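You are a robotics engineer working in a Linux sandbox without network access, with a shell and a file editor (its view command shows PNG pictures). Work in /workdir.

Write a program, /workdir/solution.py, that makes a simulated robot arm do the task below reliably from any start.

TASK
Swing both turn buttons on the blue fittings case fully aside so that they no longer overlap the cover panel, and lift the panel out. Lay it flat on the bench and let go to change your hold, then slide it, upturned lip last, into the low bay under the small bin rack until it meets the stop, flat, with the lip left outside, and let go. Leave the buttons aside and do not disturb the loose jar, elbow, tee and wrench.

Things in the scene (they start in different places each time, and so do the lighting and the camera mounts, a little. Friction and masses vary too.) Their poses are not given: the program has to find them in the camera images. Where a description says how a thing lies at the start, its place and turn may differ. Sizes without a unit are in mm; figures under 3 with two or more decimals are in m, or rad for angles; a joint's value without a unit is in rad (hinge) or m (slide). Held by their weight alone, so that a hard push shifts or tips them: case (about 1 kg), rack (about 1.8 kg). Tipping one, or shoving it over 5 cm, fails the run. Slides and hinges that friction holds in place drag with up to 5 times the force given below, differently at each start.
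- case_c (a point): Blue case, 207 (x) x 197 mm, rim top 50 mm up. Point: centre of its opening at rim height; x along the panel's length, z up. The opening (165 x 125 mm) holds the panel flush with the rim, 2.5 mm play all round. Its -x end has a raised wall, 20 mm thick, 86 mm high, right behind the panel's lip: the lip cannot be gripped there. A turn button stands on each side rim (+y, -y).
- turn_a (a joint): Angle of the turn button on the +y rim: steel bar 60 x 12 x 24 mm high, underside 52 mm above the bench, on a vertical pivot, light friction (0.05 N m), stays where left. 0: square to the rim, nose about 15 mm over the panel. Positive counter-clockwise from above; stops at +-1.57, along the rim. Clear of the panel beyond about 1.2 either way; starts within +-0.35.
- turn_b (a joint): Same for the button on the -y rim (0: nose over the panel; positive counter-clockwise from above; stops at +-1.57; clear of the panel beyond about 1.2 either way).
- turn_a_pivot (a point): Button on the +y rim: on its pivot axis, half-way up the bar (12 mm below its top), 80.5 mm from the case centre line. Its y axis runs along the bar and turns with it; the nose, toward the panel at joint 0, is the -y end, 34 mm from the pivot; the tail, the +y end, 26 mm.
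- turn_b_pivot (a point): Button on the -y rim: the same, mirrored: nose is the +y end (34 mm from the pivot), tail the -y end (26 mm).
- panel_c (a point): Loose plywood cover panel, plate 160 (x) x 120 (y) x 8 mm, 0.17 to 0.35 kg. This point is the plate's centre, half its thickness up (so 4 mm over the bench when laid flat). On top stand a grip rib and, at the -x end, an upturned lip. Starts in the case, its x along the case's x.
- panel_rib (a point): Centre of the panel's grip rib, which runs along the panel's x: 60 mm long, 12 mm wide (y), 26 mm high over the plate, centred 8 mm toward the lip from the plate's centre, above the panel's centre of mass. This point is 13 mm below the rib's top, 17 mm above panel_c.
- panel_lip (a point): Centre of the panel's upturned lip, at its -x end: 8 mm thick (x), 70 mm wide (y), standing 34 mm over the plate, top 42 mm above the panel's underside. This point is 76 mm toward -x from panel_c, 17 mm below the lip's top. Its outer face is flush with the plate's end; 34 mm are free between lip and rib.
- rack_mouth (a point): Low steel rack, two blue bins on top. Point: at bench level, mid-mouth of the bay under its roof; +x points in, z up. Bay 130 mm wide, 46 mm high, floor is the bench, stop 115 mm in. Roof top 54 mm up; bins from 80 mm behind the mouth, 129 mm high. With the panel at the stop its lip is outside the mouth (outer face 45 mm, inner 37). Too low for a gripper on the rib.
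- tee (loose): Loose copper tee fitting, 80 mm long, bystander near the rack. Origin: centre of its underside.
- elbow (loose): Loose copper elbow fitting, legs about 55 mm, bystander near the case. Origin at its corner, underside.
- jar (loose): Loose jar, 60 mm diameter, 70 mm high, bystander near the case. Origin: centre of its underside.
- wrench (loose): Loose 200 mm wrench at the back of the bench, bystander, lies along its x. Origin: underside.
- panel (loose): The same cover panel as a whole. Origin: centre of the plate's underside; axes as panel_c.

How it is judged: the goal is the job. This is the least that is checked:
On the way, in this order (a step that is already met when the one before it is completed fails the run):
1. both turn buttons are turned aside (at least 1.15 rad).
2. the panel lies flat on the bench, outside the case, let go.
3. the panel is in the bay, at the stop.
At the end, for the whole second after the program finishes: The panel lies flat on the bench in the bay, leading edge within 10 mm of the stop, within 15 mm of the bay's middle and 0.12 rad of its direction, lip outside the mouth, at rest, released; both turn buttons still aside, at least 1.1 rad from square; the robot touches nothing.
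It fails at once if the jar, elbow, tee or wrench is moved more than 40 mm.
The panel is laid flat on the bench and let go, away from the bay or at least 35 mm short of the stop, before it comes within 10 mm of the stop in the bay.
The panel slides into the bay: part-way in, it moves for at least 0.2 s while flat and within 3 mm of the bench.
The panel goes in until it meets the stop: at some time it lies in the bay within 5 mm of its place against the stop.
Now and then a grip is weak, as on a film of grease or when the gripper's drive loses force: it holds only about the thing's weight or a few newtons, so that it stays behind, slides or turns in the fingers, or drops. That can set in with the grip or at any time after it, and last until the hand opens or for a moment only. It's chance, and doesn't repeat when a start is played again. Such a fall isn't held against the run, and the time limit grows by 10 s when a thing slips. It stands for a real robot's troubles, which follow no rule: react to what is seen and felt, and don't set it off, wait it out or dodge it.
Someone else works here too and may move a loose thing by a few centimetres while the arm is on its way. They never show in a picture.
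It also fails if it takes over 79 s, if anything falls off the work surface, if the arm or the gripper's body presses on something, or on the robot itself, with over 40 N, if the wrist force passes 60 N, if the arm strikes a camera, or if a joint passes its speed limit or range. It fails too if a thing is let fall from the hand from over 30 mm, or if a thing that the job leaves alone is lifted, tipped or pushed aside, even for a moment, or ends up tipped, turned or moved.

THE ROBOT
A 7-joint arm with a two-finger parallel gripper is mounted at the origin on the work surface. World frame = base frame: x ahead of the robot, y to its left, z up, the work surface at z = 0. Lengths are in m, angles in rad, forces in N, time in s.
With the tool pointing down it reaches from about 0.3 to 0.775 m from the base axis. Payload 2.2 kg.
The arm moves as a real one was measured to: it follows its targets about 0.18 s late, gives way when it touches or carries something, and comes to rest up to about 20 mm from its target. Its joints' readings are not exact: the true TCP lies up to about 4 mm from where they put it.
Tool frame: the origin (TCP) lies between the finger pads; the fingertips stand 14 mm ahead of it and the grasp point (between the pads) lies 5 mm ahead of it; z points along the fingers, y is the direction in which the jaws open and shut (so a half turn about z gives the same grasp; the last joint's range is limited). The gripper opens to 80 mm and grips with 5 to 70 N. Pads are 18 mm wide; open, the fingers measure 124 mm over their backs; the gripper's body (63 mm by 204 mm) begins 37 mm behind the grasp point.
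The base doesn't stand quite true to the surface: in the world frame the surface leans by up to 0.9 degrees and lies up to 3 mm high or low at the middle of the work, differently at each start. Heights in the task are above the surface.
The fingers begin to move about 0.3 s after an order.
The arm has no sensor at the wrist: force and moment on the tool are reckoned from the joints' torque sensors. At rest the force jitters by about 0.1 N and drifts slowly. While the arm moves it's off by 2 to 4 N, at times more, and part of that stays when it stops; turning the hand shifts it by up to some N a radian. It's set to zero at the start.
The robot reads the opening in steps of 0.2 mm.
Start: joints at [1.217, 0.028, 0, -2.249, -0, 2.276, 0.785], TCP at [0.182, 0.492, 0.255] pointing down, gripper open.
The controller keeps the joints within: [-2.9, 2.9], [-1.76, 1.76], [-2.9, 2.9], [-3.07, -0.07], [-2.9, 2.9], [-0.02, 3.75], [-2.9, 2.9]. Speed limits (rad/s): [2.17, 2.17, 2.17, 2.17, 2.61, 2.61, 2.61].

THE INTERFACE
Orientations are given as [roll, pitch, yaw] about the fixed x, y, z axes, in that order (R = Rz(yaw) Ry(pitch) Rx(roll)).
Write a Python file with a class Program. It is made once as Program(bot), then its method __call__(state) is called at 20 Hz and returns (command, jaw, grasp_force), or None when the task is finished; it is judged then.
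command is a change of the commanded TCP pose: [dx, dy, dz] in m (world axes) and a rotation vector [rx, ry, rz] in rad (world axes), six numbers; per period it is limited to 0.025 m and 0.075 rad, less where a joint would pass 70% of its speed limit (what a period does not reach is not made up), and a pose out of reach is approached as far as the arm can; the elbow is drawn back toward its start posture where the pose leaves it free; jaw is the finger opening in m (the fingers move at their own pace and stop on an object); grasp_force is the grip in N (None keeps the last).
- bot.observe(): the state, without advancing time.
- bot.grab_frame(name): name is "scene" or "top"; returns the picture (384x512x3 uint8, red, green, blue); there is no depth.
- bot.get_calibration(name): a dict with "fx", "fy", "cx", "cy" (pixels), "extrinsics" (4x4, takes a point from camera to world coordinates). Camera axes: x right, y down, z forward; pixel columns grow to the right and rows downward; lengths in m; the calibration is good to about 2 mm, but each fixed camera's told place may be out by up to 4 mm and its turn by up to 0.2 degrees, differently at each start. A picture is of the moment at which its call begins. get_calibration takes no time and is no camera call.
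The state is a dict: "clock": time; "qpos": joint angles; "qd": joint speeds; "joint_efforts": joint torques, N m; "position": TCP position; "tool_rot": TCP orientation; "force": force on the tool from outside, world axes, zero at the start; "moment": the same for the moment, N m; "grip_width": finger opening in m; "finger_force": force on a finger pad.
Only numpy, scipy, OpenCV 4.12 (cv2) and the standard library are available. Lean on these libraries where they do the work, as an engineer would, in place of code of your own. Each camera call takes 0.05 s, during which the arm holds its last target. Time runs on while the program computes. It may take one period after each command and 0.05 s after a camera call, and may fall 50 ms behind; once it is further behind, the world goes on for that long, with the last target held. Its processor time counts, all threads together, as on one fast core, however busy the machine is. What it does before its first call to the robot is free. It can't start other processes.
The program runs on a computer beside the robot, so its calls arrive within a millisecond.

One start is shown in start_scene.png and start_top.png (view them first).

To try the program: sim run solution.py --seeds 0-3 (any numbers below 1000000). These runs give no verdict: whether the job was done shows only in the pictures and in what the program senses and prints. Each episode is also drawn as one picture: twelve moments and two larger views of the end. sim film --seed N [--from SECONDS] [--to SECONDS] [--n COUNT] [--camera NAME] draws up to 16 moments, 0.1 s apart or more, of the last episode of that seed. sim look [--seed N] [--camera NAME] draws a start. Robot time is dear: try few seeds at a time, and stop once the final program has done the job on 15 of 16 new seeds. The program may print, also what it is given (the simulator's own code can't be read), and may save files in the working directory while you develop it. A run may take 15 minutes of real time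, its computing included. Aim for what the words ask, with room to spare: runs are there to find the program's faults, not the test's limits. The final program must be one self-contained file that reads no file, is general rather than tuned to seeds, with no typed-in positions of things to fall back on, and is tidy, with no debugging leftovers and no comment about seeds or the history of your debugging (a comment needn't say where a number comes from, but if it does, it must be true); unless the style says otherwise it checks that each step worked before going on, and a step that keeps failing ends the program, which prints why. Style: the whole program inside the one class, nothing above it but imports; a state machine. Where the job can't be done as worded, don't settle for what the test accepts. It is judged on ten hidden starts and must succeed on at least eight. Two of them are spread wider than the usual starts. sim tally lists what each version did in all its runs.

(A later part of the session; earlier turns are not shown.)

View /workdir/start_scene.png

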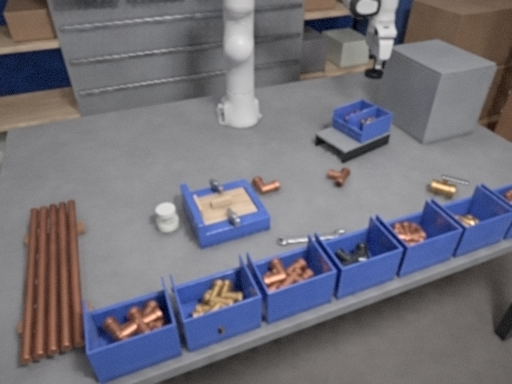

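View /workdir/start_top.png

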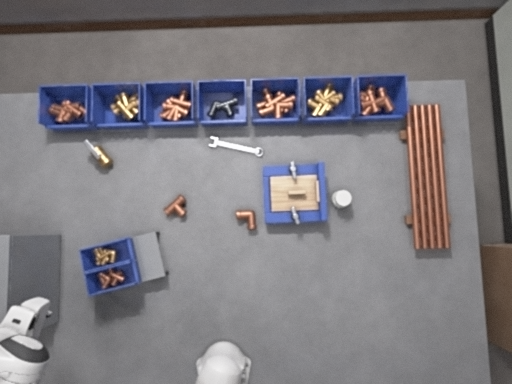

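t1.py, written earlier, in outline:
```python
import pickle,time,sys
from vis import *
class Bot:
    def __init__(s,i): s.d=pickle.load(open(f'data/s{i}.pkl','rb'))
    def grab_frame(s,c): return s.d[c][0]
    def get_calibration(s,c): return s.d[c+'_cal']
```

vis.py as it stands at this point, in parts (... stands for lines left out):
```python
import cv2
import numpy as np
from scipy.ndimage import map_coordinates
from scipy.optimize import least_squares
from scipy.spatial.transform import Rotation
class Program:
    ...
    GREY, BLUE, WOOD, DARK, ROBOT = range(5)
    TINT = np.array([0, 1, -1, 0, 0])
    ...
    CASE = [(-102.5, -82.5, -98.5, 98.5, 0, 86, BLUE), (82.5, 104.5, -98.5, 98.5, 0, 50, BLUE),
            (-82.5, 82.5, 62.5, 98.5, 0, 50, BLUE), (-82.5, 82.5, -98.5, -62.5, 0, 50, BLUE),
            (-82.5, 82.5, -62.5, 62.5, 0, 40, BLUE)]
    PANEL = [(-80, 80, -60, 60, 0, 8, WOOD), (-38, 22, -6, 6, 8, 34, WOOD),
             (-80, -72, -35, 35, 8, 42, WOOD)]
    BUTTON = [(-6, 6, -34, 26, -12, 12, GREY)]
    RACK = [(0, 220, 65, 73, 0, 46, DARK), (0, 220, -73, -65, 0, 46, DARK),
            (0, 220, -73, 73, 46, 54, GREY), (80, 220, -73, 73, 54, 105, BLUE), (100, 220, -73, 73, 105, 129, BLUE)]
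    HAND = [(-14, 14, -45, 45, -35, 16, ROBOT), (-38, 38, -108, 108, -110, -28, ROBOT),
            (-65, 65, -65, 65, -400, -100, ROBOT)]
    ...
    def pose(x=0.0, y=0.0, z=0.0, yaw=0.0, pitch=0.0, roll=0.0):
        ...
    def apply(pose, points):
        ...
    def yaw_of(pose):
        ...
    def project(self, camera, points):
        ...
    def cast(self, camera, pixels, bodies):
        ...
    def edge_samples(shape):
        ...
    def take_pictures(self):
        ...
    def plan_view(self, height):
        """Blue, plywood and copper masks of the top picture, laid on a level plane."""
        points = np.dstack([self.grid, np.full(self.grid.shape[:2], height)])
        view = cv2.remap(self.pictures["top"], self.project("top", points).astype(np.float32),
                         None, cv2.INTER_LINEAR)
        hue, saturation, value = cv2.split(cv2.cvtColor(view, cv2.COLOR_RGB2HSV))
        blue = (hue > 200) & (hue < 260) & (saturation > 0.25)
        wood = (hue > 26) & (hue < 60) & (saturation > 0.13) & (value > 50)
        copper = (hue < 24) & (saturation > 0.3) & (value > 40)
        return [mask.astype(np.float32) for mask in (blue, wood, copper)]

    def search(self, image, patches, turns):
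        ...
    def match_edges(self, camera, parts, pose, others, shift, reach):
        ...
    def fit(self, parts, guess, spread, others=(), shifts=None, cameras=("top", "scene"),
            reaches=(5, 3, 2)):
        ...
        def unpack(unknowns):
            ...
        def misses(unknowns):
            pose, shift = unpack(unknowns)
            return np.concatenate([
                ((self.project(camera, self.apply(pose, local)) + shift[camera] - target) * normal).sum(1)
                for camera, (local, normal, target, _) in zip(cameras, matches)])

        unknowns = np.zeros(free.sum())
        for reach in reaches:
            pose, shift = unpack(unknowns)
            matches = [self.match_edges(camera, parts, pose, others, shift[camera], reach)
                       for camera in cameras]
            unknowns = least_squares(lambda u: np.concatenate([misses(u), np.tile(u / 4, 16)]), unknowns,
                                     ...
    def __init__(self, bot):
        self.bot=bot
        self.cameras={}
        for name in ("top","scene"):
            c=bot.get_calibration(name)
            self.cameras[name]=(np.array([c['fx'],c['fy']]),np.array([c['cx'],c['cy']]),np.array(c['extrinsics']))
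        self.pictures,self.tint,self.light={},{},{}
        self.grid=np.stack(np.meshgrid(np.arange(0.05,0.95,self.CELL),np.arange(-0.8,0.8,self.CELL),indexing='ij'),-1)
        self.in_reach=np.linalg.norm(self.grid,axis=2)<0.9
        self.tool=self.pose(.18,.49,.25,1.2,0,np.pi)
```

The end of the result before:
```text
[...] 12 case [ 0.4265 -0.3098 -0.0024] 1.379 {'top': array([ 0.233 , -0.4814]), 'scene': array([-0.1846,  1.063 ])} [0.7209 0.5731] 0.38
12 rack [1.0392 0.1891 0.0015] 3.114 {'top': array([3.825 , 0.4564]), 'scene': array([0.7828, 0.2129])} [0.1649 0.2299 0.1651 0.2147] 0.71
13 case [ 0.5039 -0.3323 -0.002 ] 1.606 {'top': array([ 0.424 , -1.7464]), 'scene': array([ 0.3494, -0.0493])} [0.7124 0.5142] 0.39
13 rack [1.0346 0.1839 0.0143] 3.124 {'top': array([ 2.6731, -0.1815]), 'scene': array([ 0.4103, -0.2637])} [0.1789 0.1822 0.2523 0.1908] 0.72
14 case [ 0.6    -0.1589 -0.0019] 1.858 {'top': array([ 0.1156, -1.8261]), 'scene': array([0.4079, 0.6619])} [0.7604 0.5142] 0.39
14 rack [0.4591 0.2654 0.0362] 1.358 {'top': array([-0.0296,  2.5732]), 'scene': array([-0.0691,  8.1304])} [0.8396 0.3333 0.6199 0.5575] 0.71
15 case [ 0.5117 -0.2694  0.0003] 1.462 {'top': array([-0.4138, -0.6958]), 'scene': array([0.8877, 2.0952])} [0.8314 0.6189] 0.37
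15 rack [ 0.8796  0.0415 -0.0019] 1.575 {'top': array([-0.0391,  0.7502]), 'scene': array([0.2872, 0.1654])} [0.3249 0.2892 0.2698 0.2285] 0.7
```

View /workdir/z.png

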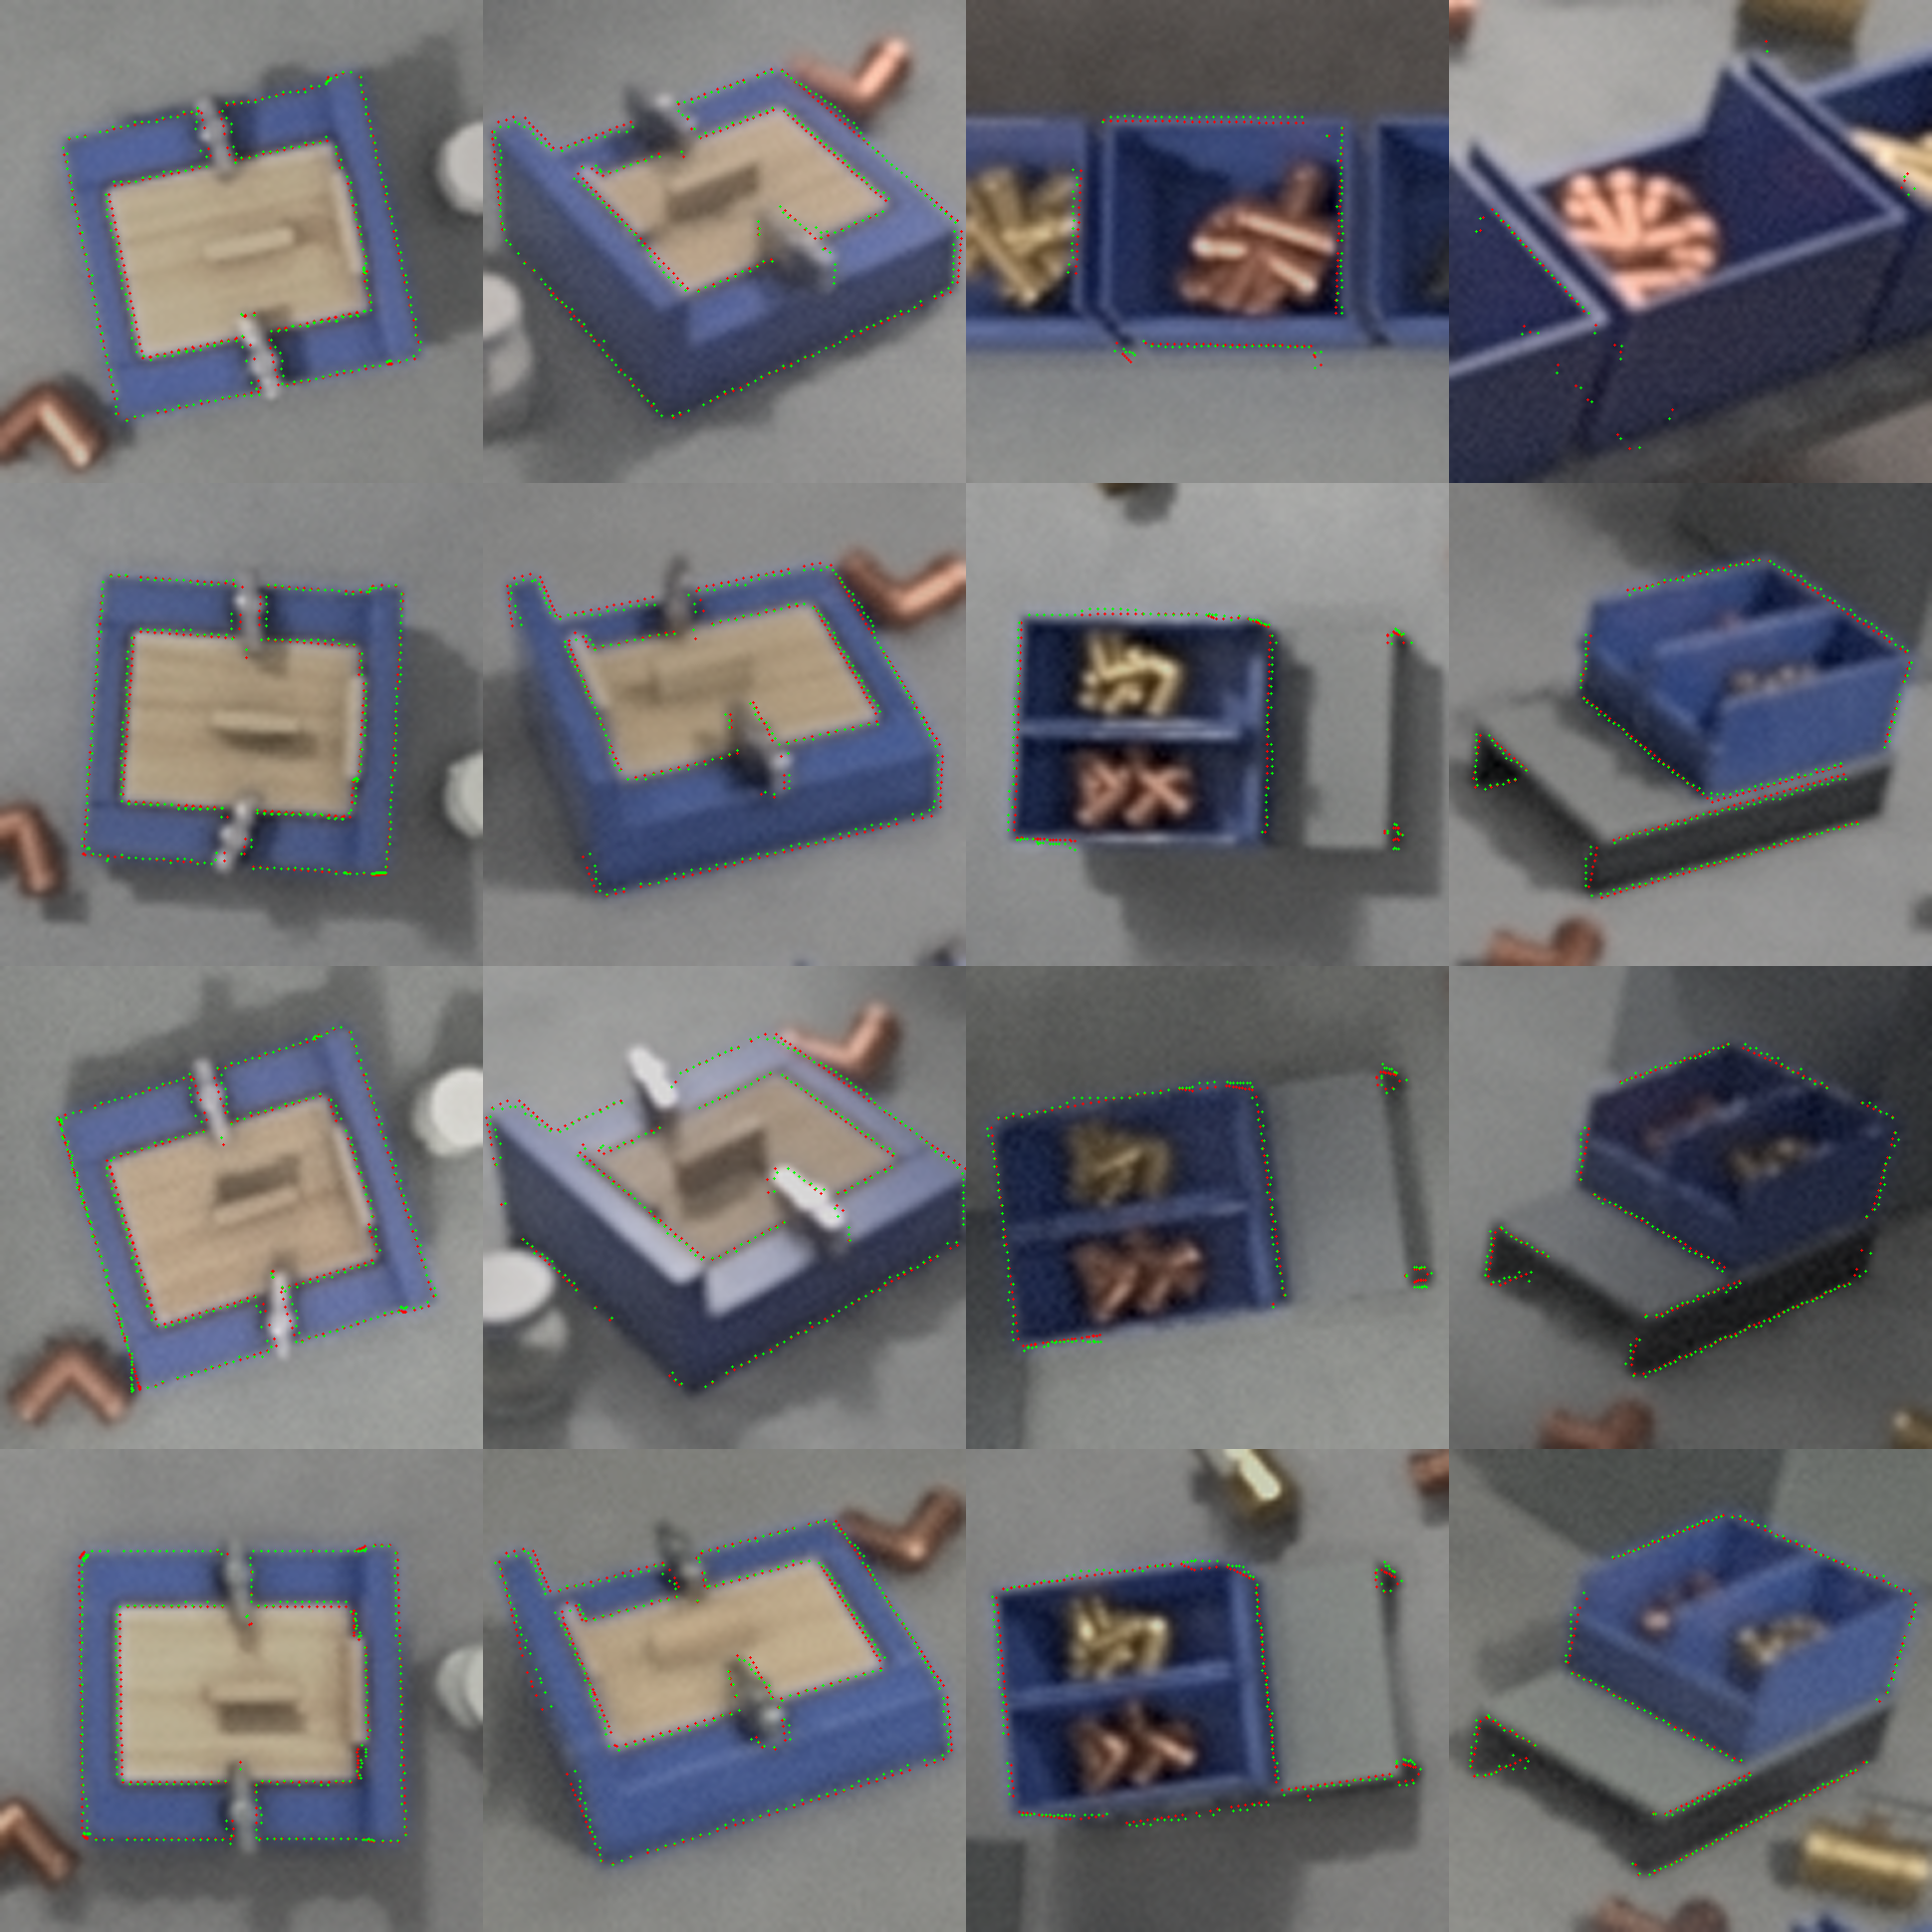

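```bash
cd /workdir; sed -i 's/axis=2)<0.9/axis=2)<0.86/; s/np.arange(0.05,0.95,/np.arange(0.05,1.02,/' vis.py; sed -i 's/np.tile(u \/ 4, 16)/np.tile(u \/ 8, 128)/' vis.py
cat > t2.py <<'E'
from t1 import *
P=Program
names=['L','wo','wi','b0','b1','bw','bh','b2','rh','ro','H','x0','dk']
d=np.array([220,73.1,65,80,221,73,105,100,46,73.2,129,0,54.]);ax=[0,1,1,0,0,1,2,0,2,1,2,0,2]
def mk(d):
    L,wo,wi,b0,b1,bw,bh,b2,rh,ro,H,x0,dk=d
    return [(x0,L,wi,wo,0,rh,P.DARK),(x0,L,-wo,-wi,0,rh,P.DARK),(x0,L,-wo,wo,rh,dk,P.GREY),(b0,b1,-bw,bw,dk,bh,P.BLUE),(b2,b1,-bw,bw,bh,H,P.BLUE)]
ps=[];Ts=[]
R=pickle.load(open('poses.pkl','rb'))
for i in range(16):
    p=Program(Bot(i));p.take_pictures()
    b,w,c=p.plan_view(.115)
    b[np.linalg.norm(p.grid-R[i][0][:2,3],axis=2)<.15]=0
    g=p.search(b,[(105,105,-1.5),(76,76,1),(52,52,.3)],np.arange(0,np.pi/2,.1))
    f=[p.fit([(mk(d),np.eye(4))],g@p.pose(yaw=a*np.pi/2)@p.pose(-.15),[.05,.05,.002,.3,0,0]) for a in range(4)]
    T,sh,q=max(f,key=lambda a:a[2]);print(i,T[:3,3],p.yaw_of(T),np.array([a[2] for a in f]));ps.append(p);Ts.append(T)
d0=d.copy();sig=np.array([20,20,.01,20,20,20,20,20,20,.01,20,.01,20.])
for it in range(4):
    M=[]
    for i,p in enumerate(ps):
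        Ts[i][2,3]=0
        T,sh,q=p.fit([(mk(d),np.eye(4))],Ts[i],[.05,.05,.002,.3,0,0]);M.append(p.dbg[0]);Ts[i]=T;p.sh=sh
        if it==3:print(i,T[:3,3],round(p.yaw_of(T),3),sh,round(q,2),np.median(abs(p.dbg[1])))
    if it==3:break
    def res(v):
        dd=v[:len(d)];r=[np.tile((d+dd-d0)/sig/8,128)]
        for i,p in enumerate(ps):
            u=v[len(d)+8*i:][:8];T=Ts[i]@p.pose(*u[:3]/1000,u[3]/100)
            r.append(np.tile(np.r_[T[2,3]/.002,u[4:]]/8,128))
            for k,c in enumerate(('top','scene')):
                l,n,t,_=M[i][k];l2=l.copy()
                for j in range(len(d)):
                    m=abs(abs(l[:,ax[j]])*1000-abs(d[j]))<1e-6;l2[m,ax[j]]+=np.where(l[m,ax[j]]<-.001,-1,1)*dd[j]/1000
                r.append(((p.project(c,p.apply(T,l2))+u[4+2*k:6+2*k]-t)*n).sum(1))
        return np.concatenate(r)
    v=least_squares(res,np.zeros(len(d)+128),loss='soft_l1',f_scale=.4,max_nfev=15).x
    d=d+v[:len(d)];print(dict(zip(names,d.round(1).tolist())))
cv2.imwrite('z.png',np.vstack([np.hstack([draw(ps[i],0,Ts[i],ps[i].sh) for i in r]) for r in((0,3),(6,7),(9,13))])[...,::-1])
E
OMP_NUM_THREADS=1 python3 t2.py
```

View /workdir/z.png

```text
0 [0.5407 0.4998 0.0033] -1.8434910694843283 [0.1352 0.1585 0.3673 0.1995]
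1 [0.4059 0.2085 0.002 ] 1.5797492278204432 [0.3826 0.625  0.4213 0.5055]
2 [0.4991 0.2692 0.0054] 1.4065709303255274 [0.5558 0.3744 0.4065 0.313 ]
3 [0.5165 0.1946 0.0019] 1.6071160215678837 [0.6603 0.4372 0.4667 0.3296]
4 [0.4819 0.5014 0.0014] -1.5925633657829315 [0.2735 0.192  0.4104 0.1662]
5 [0.5678 0.4488 0.0011] -1.7126029778689094 [0.2704 0.2126 0.4276 0.1873]
6 [0.4756 0.2991 0.0036] 1.752529491450847 [0.3016 0.558  0.3302 0.3174]
7 [0.5805 0.3049 0.0047] 1.7610195001063353 [0.3327 0.6154 0.4099 0.4084]
8 [0.4701 0.2802 0.0009] 1.4321522511899238 [0.6851 0.3867 0.4731 0.3096]
9 [0.584  0.5283 0.0015] -1.8272764716958219 [0.3253 0.2028 0.397  0.2091]
10 [0.588  0.1672 0.0029] 1.665387656934118 [0.3438 0.6211 0.3352 0.4229]
11 [0.4418 0.1669 0.0011] 1.5655530212579487 [0.3059 0.6653 0.2974 0.5075]
12 [0.5788 0.2395 0.0011] 1.5919262119526885 [0.374  0.7182 0.3692 0.4988]
13 [0.5947 0.2596 0.003 ] 1.7328568487271674 [0.334  0.6327 0.3435 0.4081]
14 [0.4579 0.2763 0.0021] 1.3449967637571651 [0.7262 0.3555 0.5669 0.3648]
15 [0.5541 0.5005 0.0003] -1.7185451695483005 [0.2914 0.2051 0.423  0.176 ]
{'L': 211.8, 'wo': 75.9, 'wi': 65.0, 'b0': 80.0, 'b1': 227.4, 'bw': 75.8, 'bh': 102.0, 'b2': 96.4, 'rh': 45.3, 'ro': 73.2, 'H': 129.3, 'x0': 0.0, 'dk': 55.9}
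{'L': 210.1, 'wo': 76.6, 'wi': 65.0, 'b0': 79.7, 'b1': 227.9, 'bw': 76.3, 'bh': 102.9, 'b2': 92.1, 'rh': 45.1, 'ro': 73.2, 'H': 128.8, 'x0': 0.0, 'dk': 56.2}
{'L': 208.7, 'wo': 76.6, 'wi': 65.0, 'b0': 79.8, 'b1': 228.1, 'bw': 76.4, 'bh': 103.3, 'b2': 87.6, 'rh': 45.1, 'ro': 73.2, 'H': 128.6, 'x0': 0.0, 'dk': 56.2}
0 [0.5347 0.4872 0.0024] -1.843 {'top': array([ 0.6316, -1.4827]), 'scene': array([ 0.0793, -3.3603])} 0.4 0.41400739222483235
1 [ 0.4007  0.2074 -0.0002] 1.578 {'top': array([-0.5861, -0.3588]), 'scene': array([-0.5746,  0.7994])} 0.83 0.4727582519567847
2 [0.4948 0.2682 0.0023] 1.399 {'top': array([-0.2231, -0.882 ]), 'scene': array([-0.4451, -1.6502])} 0.89 0.2569663557984194
3 [ 0.5073  0.1941 -0.0007] 1.586 {'top': array([ 0.0395, -0.2104]), 'scene': array([0.0385, 0.4872])} 0.86 0.26432621020153946
4 [0.4823 0.488  0.0011] -1.595 {'top': array([ 0.8245, -0.456 ]), 'scene': array([ 0.5301, -1.6968])} 0.44 0.25652325153522126
5 [0.5666 0.4344 0.0011] -1.715 {'top': array([ 0.4944, -0.5647]), 'scene': array([ 0.286 , -1.3211])} 0.43 0.2815347782417846
6 [0.4714 0.2974 0.0011] 1.748 {'top': array([0.3009, 0.0443]), 'scene': array([ 0.4123, -0.496 ])} 0.88 0.25940224817372437
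7 [0.5747 0.3035 0.0013] 1.746 {'top': array([ 0.3556, -0.2889]), 'scene': array([ 0.1861, -1.8861])} 0.92 0.25045201500624237
8 [ 0.4633  0.2815 -0.0005] 1.441 {'top': array([-0.0124,  0.1519]), 'scene': array([-0.0055,  1.591 ])} 0.86 0.2535640329165163
9 [0.5743 0.5134 0.0008] -1.811 {'top': array([ 0.5932, -0.3503]), 'scene': array([ 0.3708, -1.0237])} 0.4 0.30311028443115395
10 [0.5846 0.1668 0.0012] 1.661 {'top': array([ 0.5392, -0.214 ]), 'scene': array([ 0.3507, -0.4156])} 0.84 0.3035050871078481
11 [ 0.4357  0.1671 -0.0012] 1.575 {'top': array([-0.1174, -0.2767]), 'scene': array([-0.0826,  1.5732])} 0.85 0.2679820421701016
12 [ 0.5728  0.2413 -0.0016] 1.587 {'top': array([-0.3216, -0.6525]), 'scene': array([-0.5256,  1.8358])} 0.87 0.25432980837716335
13 [0.5896 0.2609 0.0007] 1.723 {'top': array([-0.5267, -0.9159]), 'scene': array([-0.8451, -0.3926])} 0.91 0.2699377916039377
14 [0.4502 0.277  0.0002] 1.35 {'top': array([ 0.0017, -0.1624]), 'scene': array([-0.066 ,  0.6781])} 0.94 0.2516971843528351
15 [0.5521 0.4881 0.0002] -1.718 {'top': array([0.5994, 0.082 ]), 'scene': array([ 0.6272, -0.4705])} 0.46 0.2597305858430805
```

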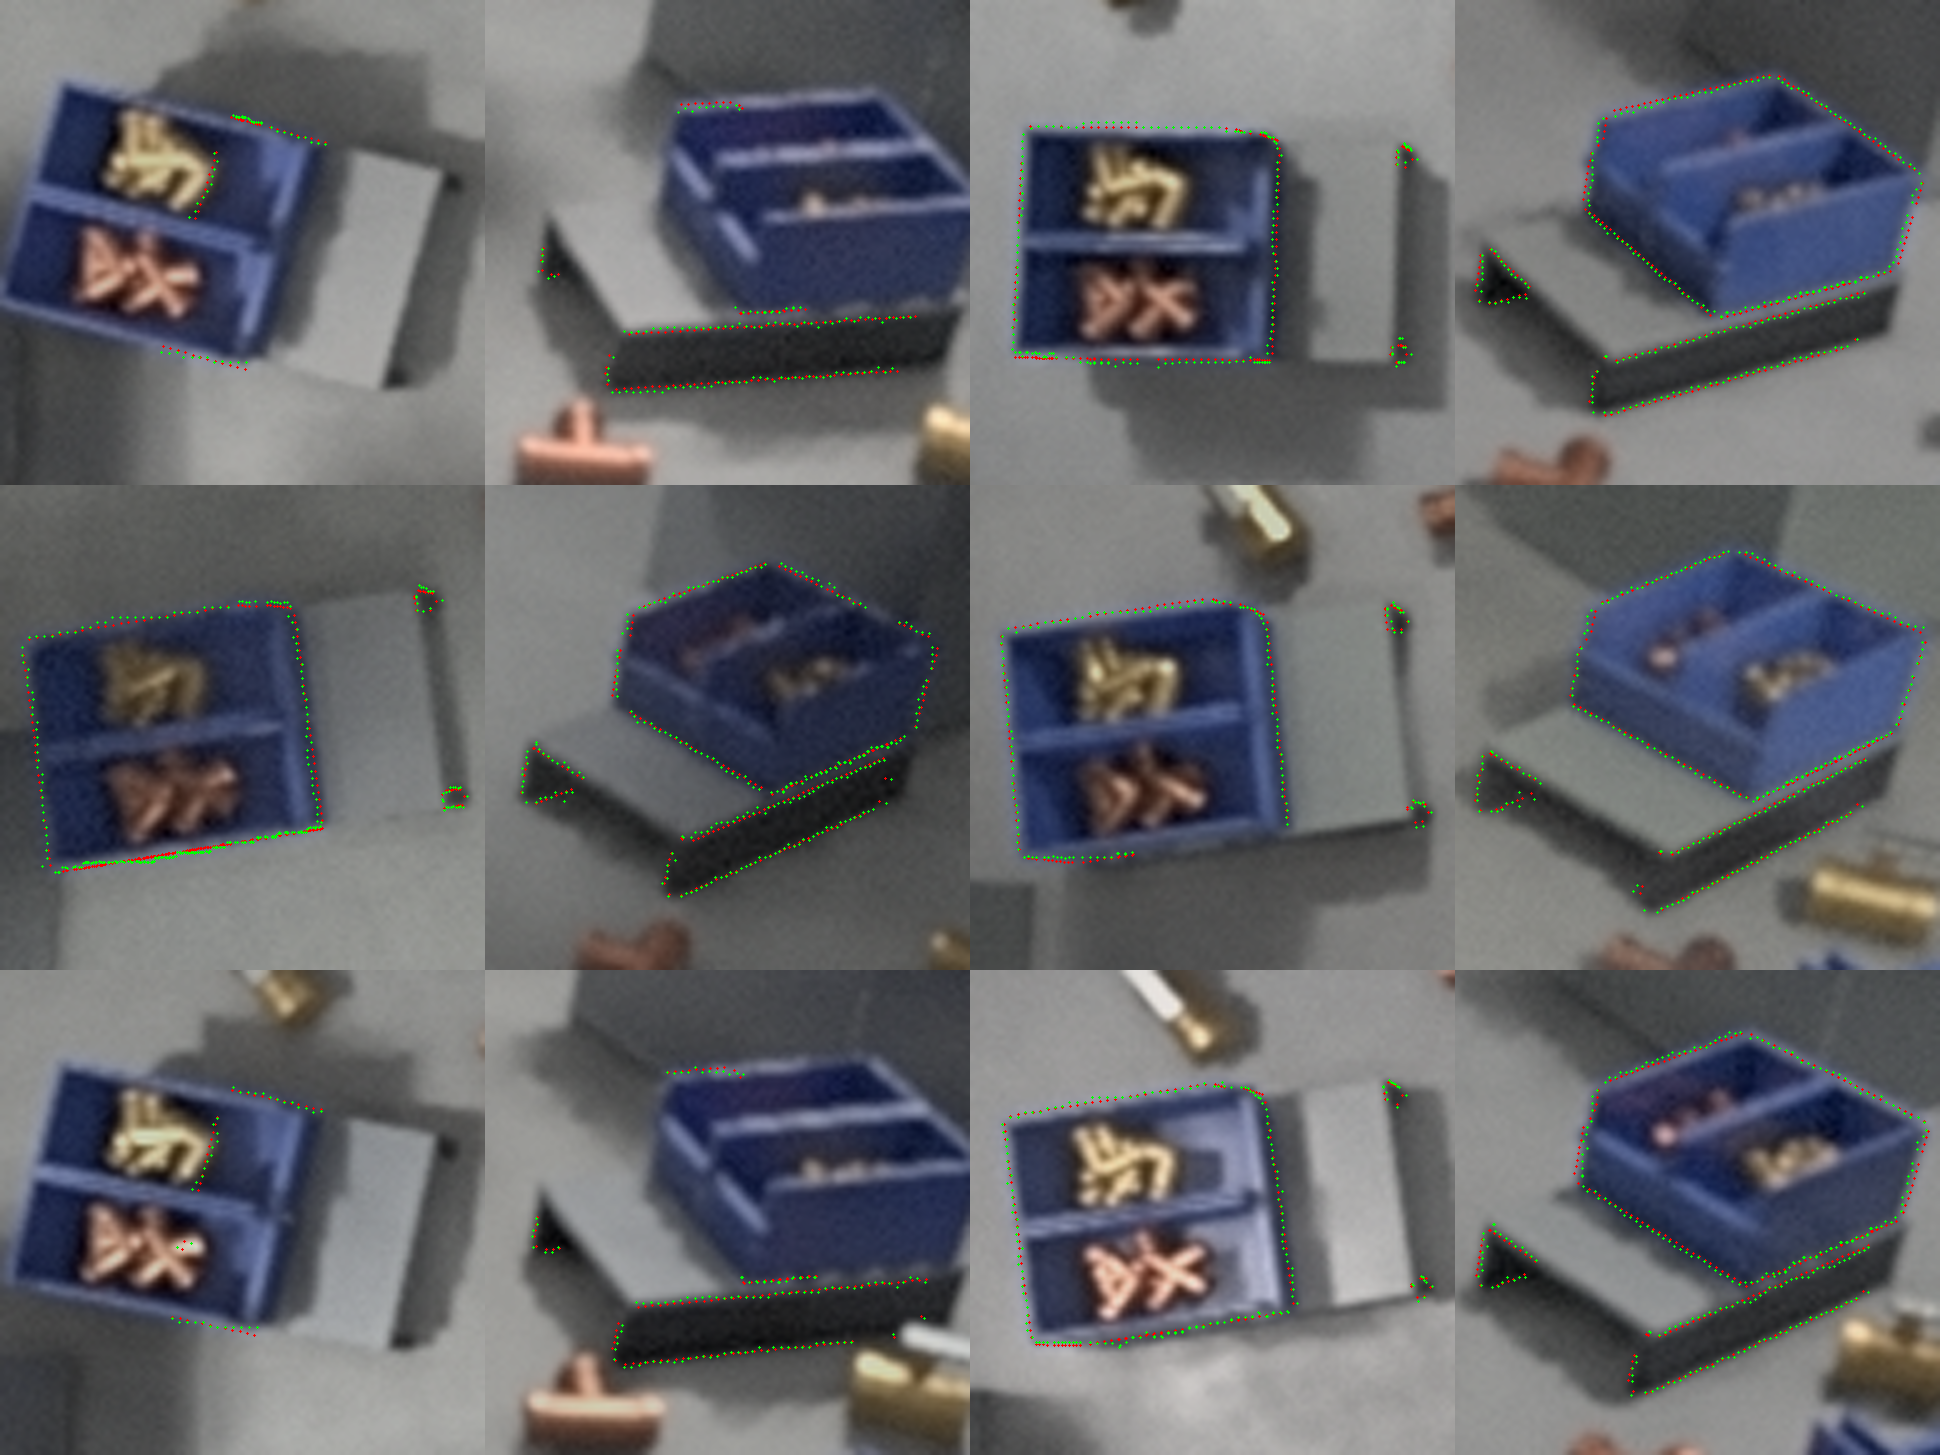

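```bash
cd /workdir; cat > t3.py <<'E'
from t1 import *
o=[]
for i in (0,4,6,9,10,13):
    p=Program(Bot(i));p.take_pictures()
    b,w,c=p.plan_view(.115)
    g=p.search(b*(p.grid[...,1]>0),[(105,105,-1.5),(76,76,1),(52,52,.3)],np.arange(0,np.pi/2,.1));print(g[:2,3],p.yaw_of(g))
    o.append(cv2.resize(np.dstack([b,w,c])*255,None,fx=2,fy=2))
cv2.imwrite('z.png',np.vstack([np.hstack(o[k:k+2]) for k in(0,2,4)]))
E
python3 t3.py
```

View /workdir/z.png

```text
[0.51  0.364] 1.4000000000000001
[0.482 0.364] 1.4999999999999998
[0.446 0.448] 0.2
[0.55  0.392] 1.4000000000000001
[0.574 0.312] 0.09999999999999999
[0.57  0.416] 0.09999999999999999
[ WARN:0@0.937] global loadsave.cpp:1063 imwrite_ Unsupported depth image for selected encoder is fallbacked to CV_8U.
```

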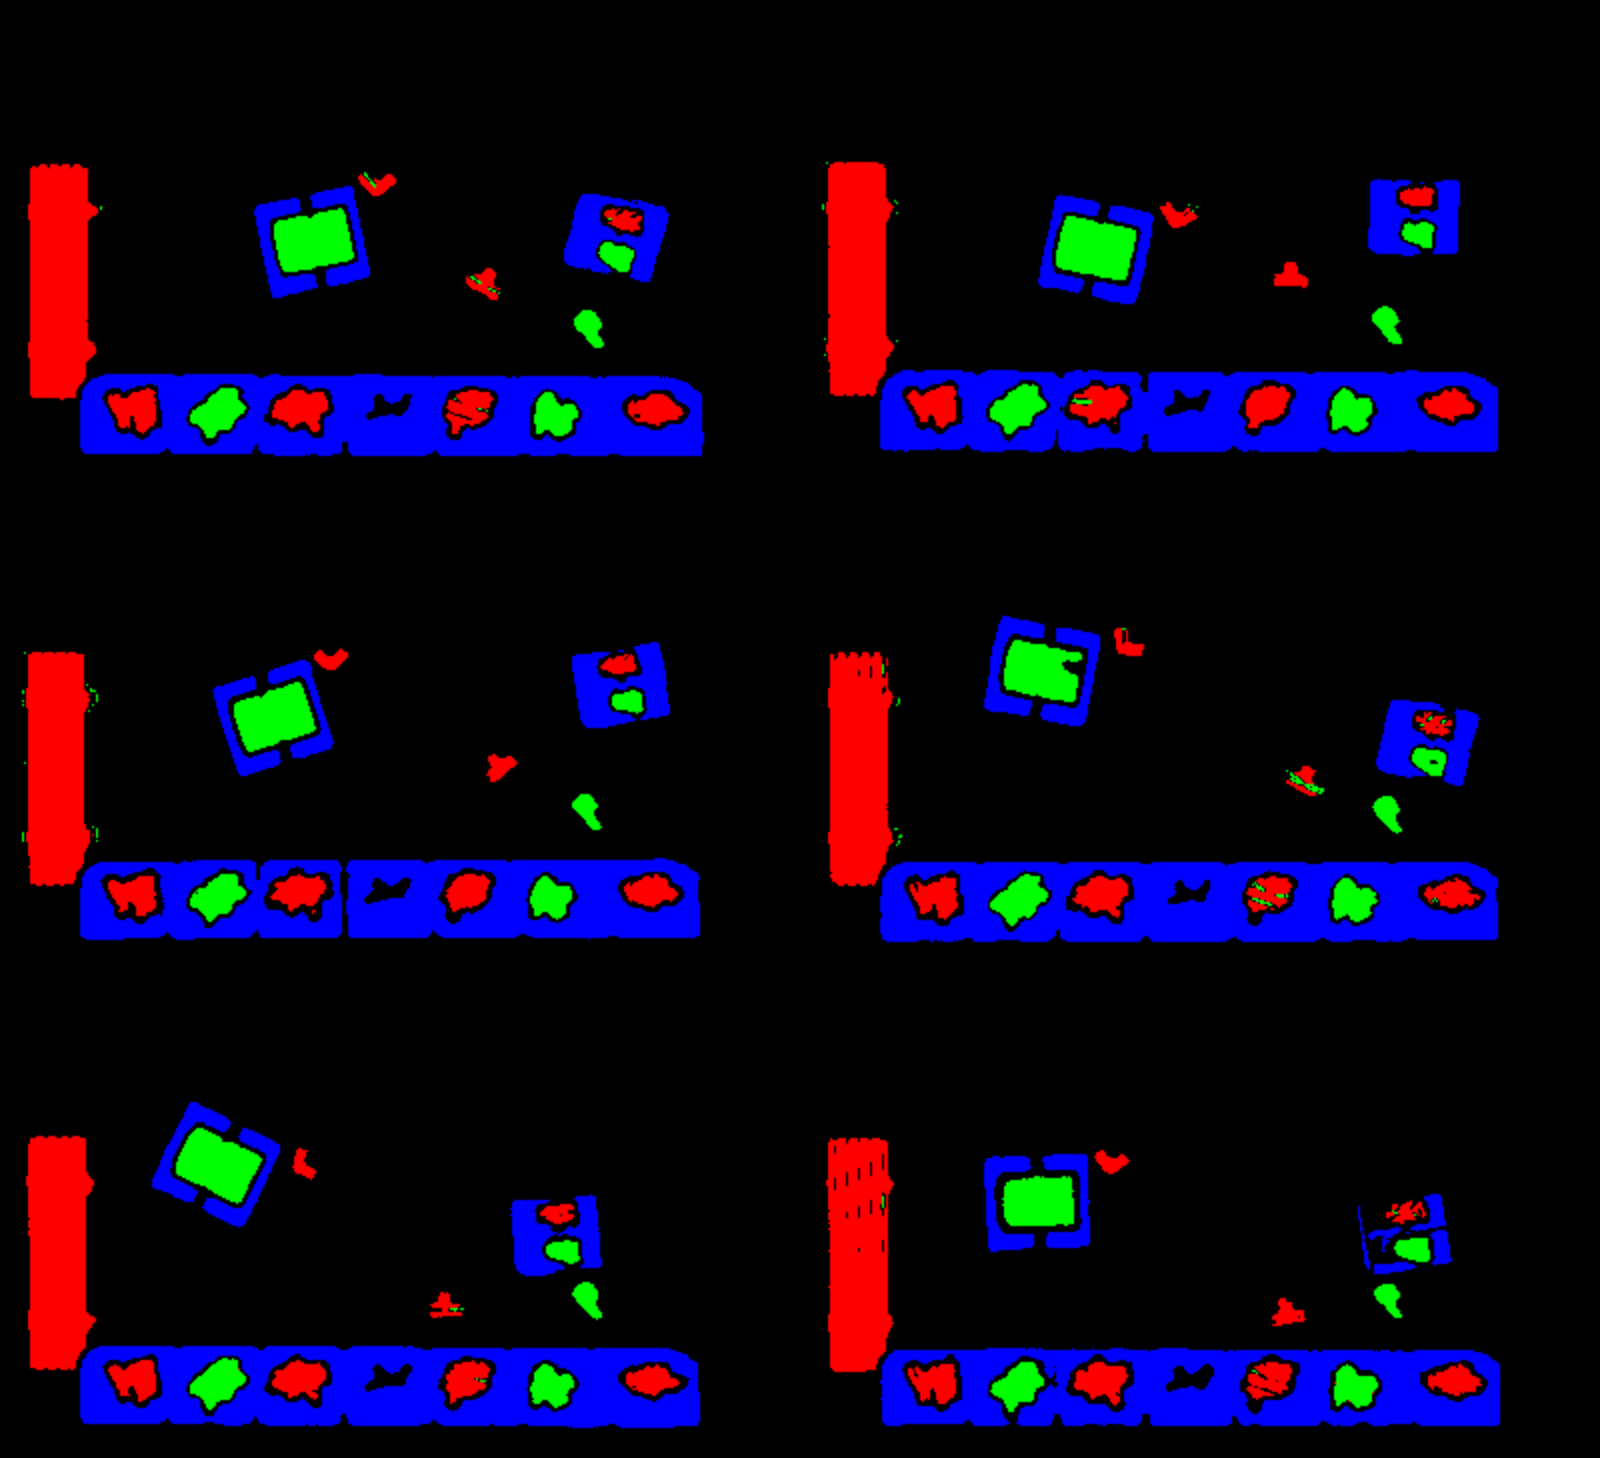

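```bash
cd /workdir; sed -i 's/(hue < 260) & (saturation > 0.25)/(hue < 260) \& (saturation * value > 18)/; s/(saturation > 0.13) & (value > 50)/(saturation * value > 16)/' vis.py
sed -i 's/g=p.search(b,\[(105,105,-1.5),(76,76,1),(52,52,.3)\]/g=p.search(b+.5*(w+c)*(np.linalg.norm(p.grid-R[i][0][:2,3],axis=2)>.15),[(105,105,-1),(80,80,1)]/; s/^d=np.array(\[220,73.1,65,80,221,73,105,100,/d=np.array([229,75.1,65,80,228,76,103,90,/; s/p.pose(-.15)/p.pose(-.148)/' t2.py; OMP_NUM_THREADS=1 python3 t2.py
```

View /workdir/z.png

```text
0 [0.4804 0.2891 0.0039] 1.317889894383439 [0.7512 0.4212 0.4402 0.4299]
1 [0.4013 0.2074 0.0001] 1.5793536596828874 [0.3931 0.8333 0.4535 0.4987]
2 [0.4958 0.2683 0.0024] 1.39929004412577 [0.8391 0.4231 0.5192 0.3433]
3 [ 0.5089  0.194  -0.0004] 1.5866388595712215 [0.8038 0.4022 0.4675 0.3452]
4 [0.4768 0.2818 0.0011] 1.5562445042061293 [0.8854 0.362  0.5202 0.3494]
5 [0.5382 0.228  0.0023] 1.4401145134765516 [0.8146 0.3659 0.4456 0.3257]
6 [0.4714 0.2972 0.0011] 1.74162640784746 [0.3097 0.8071 0.3571 0.5867]
7 [0.5766 0.3035 0.0017] 1.7494947395088019 [0.4008 0.8921 0.4327 0.4384]
8 [ 0.4636  0.2817 -0.0003] 1.4438504141051873 [0.8729 0.3888 0.4962 0.3402]
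9 [0.5252 0.3125 0.0007] 1.3518104211146882 [0.7879 0.4086 0.5385 0.3995]
10 [0.5856 0.1668 0.0012] 1.6582914762721608 [0.3387 0.8201 0.4382 0.483 ]
11 [ 0.4359  0.1673 -0.0009] 1.5746166769547942 [0.8375 0.3545 0.4795 0.3889]
12 [ 0.5739  0.2416 -0.0017] 1.5862855056475607 [0.4201 0.8711 0.4153 0.5112]
13 [0.5913 0.261  0.0008] 1.725033462071238 [0.4046 0.8605 0.4021 0.507 ]
14 [0.4514 0.2766 0.0003] 1.3534988858257617 [0.8634 0.4095 0.5247 0.4554]
15 [0.5231 0.2826 0.0019] 1.4252607453123012 [0.8509 0.4122 0.4949 0.3632]
{'L': 236.5, 'wo': 76.2, 'wi': 65.0, 'b0': 81.7, 'b1': 228.7, 'bw': 76.6, 'bh': 106.4, 'b2': 85.6, 'rh': 46.5, 'ro': 73.2, 'H': 128.9, 'x0': -0.0, 'dk': 54.0}
{'L': 238.2, 'wo': 76.0, 'wi': 65.0, 'b0': 81.4, 'b1': 228.7, 'bw': 76.6, 'bh': 102.0, 'b2': 83.0, 'rh': 46.8, 'ro': 73.2, 'H': 129.1, 'x0': -0.0, 'dk': 54.7}
{'L': 237.6, 'wo': 76.2, 'wi': 65.0, 'b0': 80.9, 'b1': 228.3, 'bw': 76.5, 'bh': 102.1, 'b2': 82.2, 'rh': 45.9, 'ro': 73.2, 'H': 129.0, 'x0': -0.0, 'dk': 55.0}
0 [0.4796 0.2886 0.0038] 1.32 {'top': array([ 0.0695, -1.7571]), 'scene': array([-0.572 , -2.5468])} 0.83 0.47088561680949276
1 [ 0.4009  0.2073 -0.0004] 1.581 {'top': array([-0.5321, -0.4405]), 'scene': array([-0.5919,  0.7935])} 0.89 0.2779875542323437
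2 [0.4947 0.268  0.0023] 1.4 {'top': array([-0.1536, -0.8356]), 'scene': array([-0.3751, -1.5796])} 0.9 0.2607778403883224
3 [ 0.5079  0.1939 -0.0007] 1.59 {'top': array([ 0.1202, -0.0604]), 'scene': array([0.0906, 0.5343])} 0.87 0.4877345300537852
4 [0.4755 0.2817 0.0006] 1.556 {'top': array([ 0.5303, -1.0539]), 'scene': array([ 0.1374, -1.1678])} 0.91 0.2545037218956725
5 [0.5375 0.2277 0.0019] 1.443 {'top': array([-0.2883, -0.8787]), 'scene': array([-0.4908, -0.8244])} 0.88 0.2570780990182917
6 [0.4707 0.2971 0.0006] 1.743 {'top': array([ 0.3251, -0.246 ]), 'scene': array([ 0.4057, -0.6245])} 0.88 0.2592851491647513
7 [0.5746 0.3034 0.0014] 1.746 {'top': array([ 0.4865, -0.1603]), 'scene': array([ 0.2966, -1.7517])} 0.92 0.2514123671264822
8 [ 0.4632  0.2812 -0.0005] 1.44 {'top': array([0.0393, 0.1257]), 'scene': array([0.0572, 1.5961])} 0.89 0.2550698870524106
9 [0.5239 0.3123 0.0003] 1.354 {'top': array([-0.2671, -1.4863]), 'scene': array([-0.4421, -0.4084])} 0.85 0.4728085285947373
10 [0.5842 0.1668 0.0006] 1.66 {'top': array([ 0.6051, -0.4977]), 'scene': array([ 0.3088, -0.4405])} 0.86 0.26585007845593356
11 [ 0.4357  0.1669 -0.0013] 1.575 {'top': array([-0.0197, -0.3063]), 'scene': array([-0.0429,  1.5721])} 0.87 0.27213309317002427
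12 [ 0.5729  0.2413 -0.0018] 1.586 {'top': array([-0.2206, -0.6239]), 'scene': array([-0.4076,  1.825 ])} 0.88 0.26046157773188694
13 [0.5898 0.2609 0.0005] 1.726 {'top': array([-0.4143, -0.9852]), 'scene': array([-0.7966, -0.386 ])} 0.92 0.25735316767062166
14 [0.451  0.2763 0.0002] 1.354 {'top': array([-0.0043, -0.0536]), 'scene': array([-0.0647,  0.6532])} 0.96 0.2523375389752234
15 [0.5225 0.2822 0.0017] 1.426 {'top': array([-0.1   ,  0.0596]), 'scene': array([-0.1283, -0.1349])} 0.96 0.2607999570321234
```

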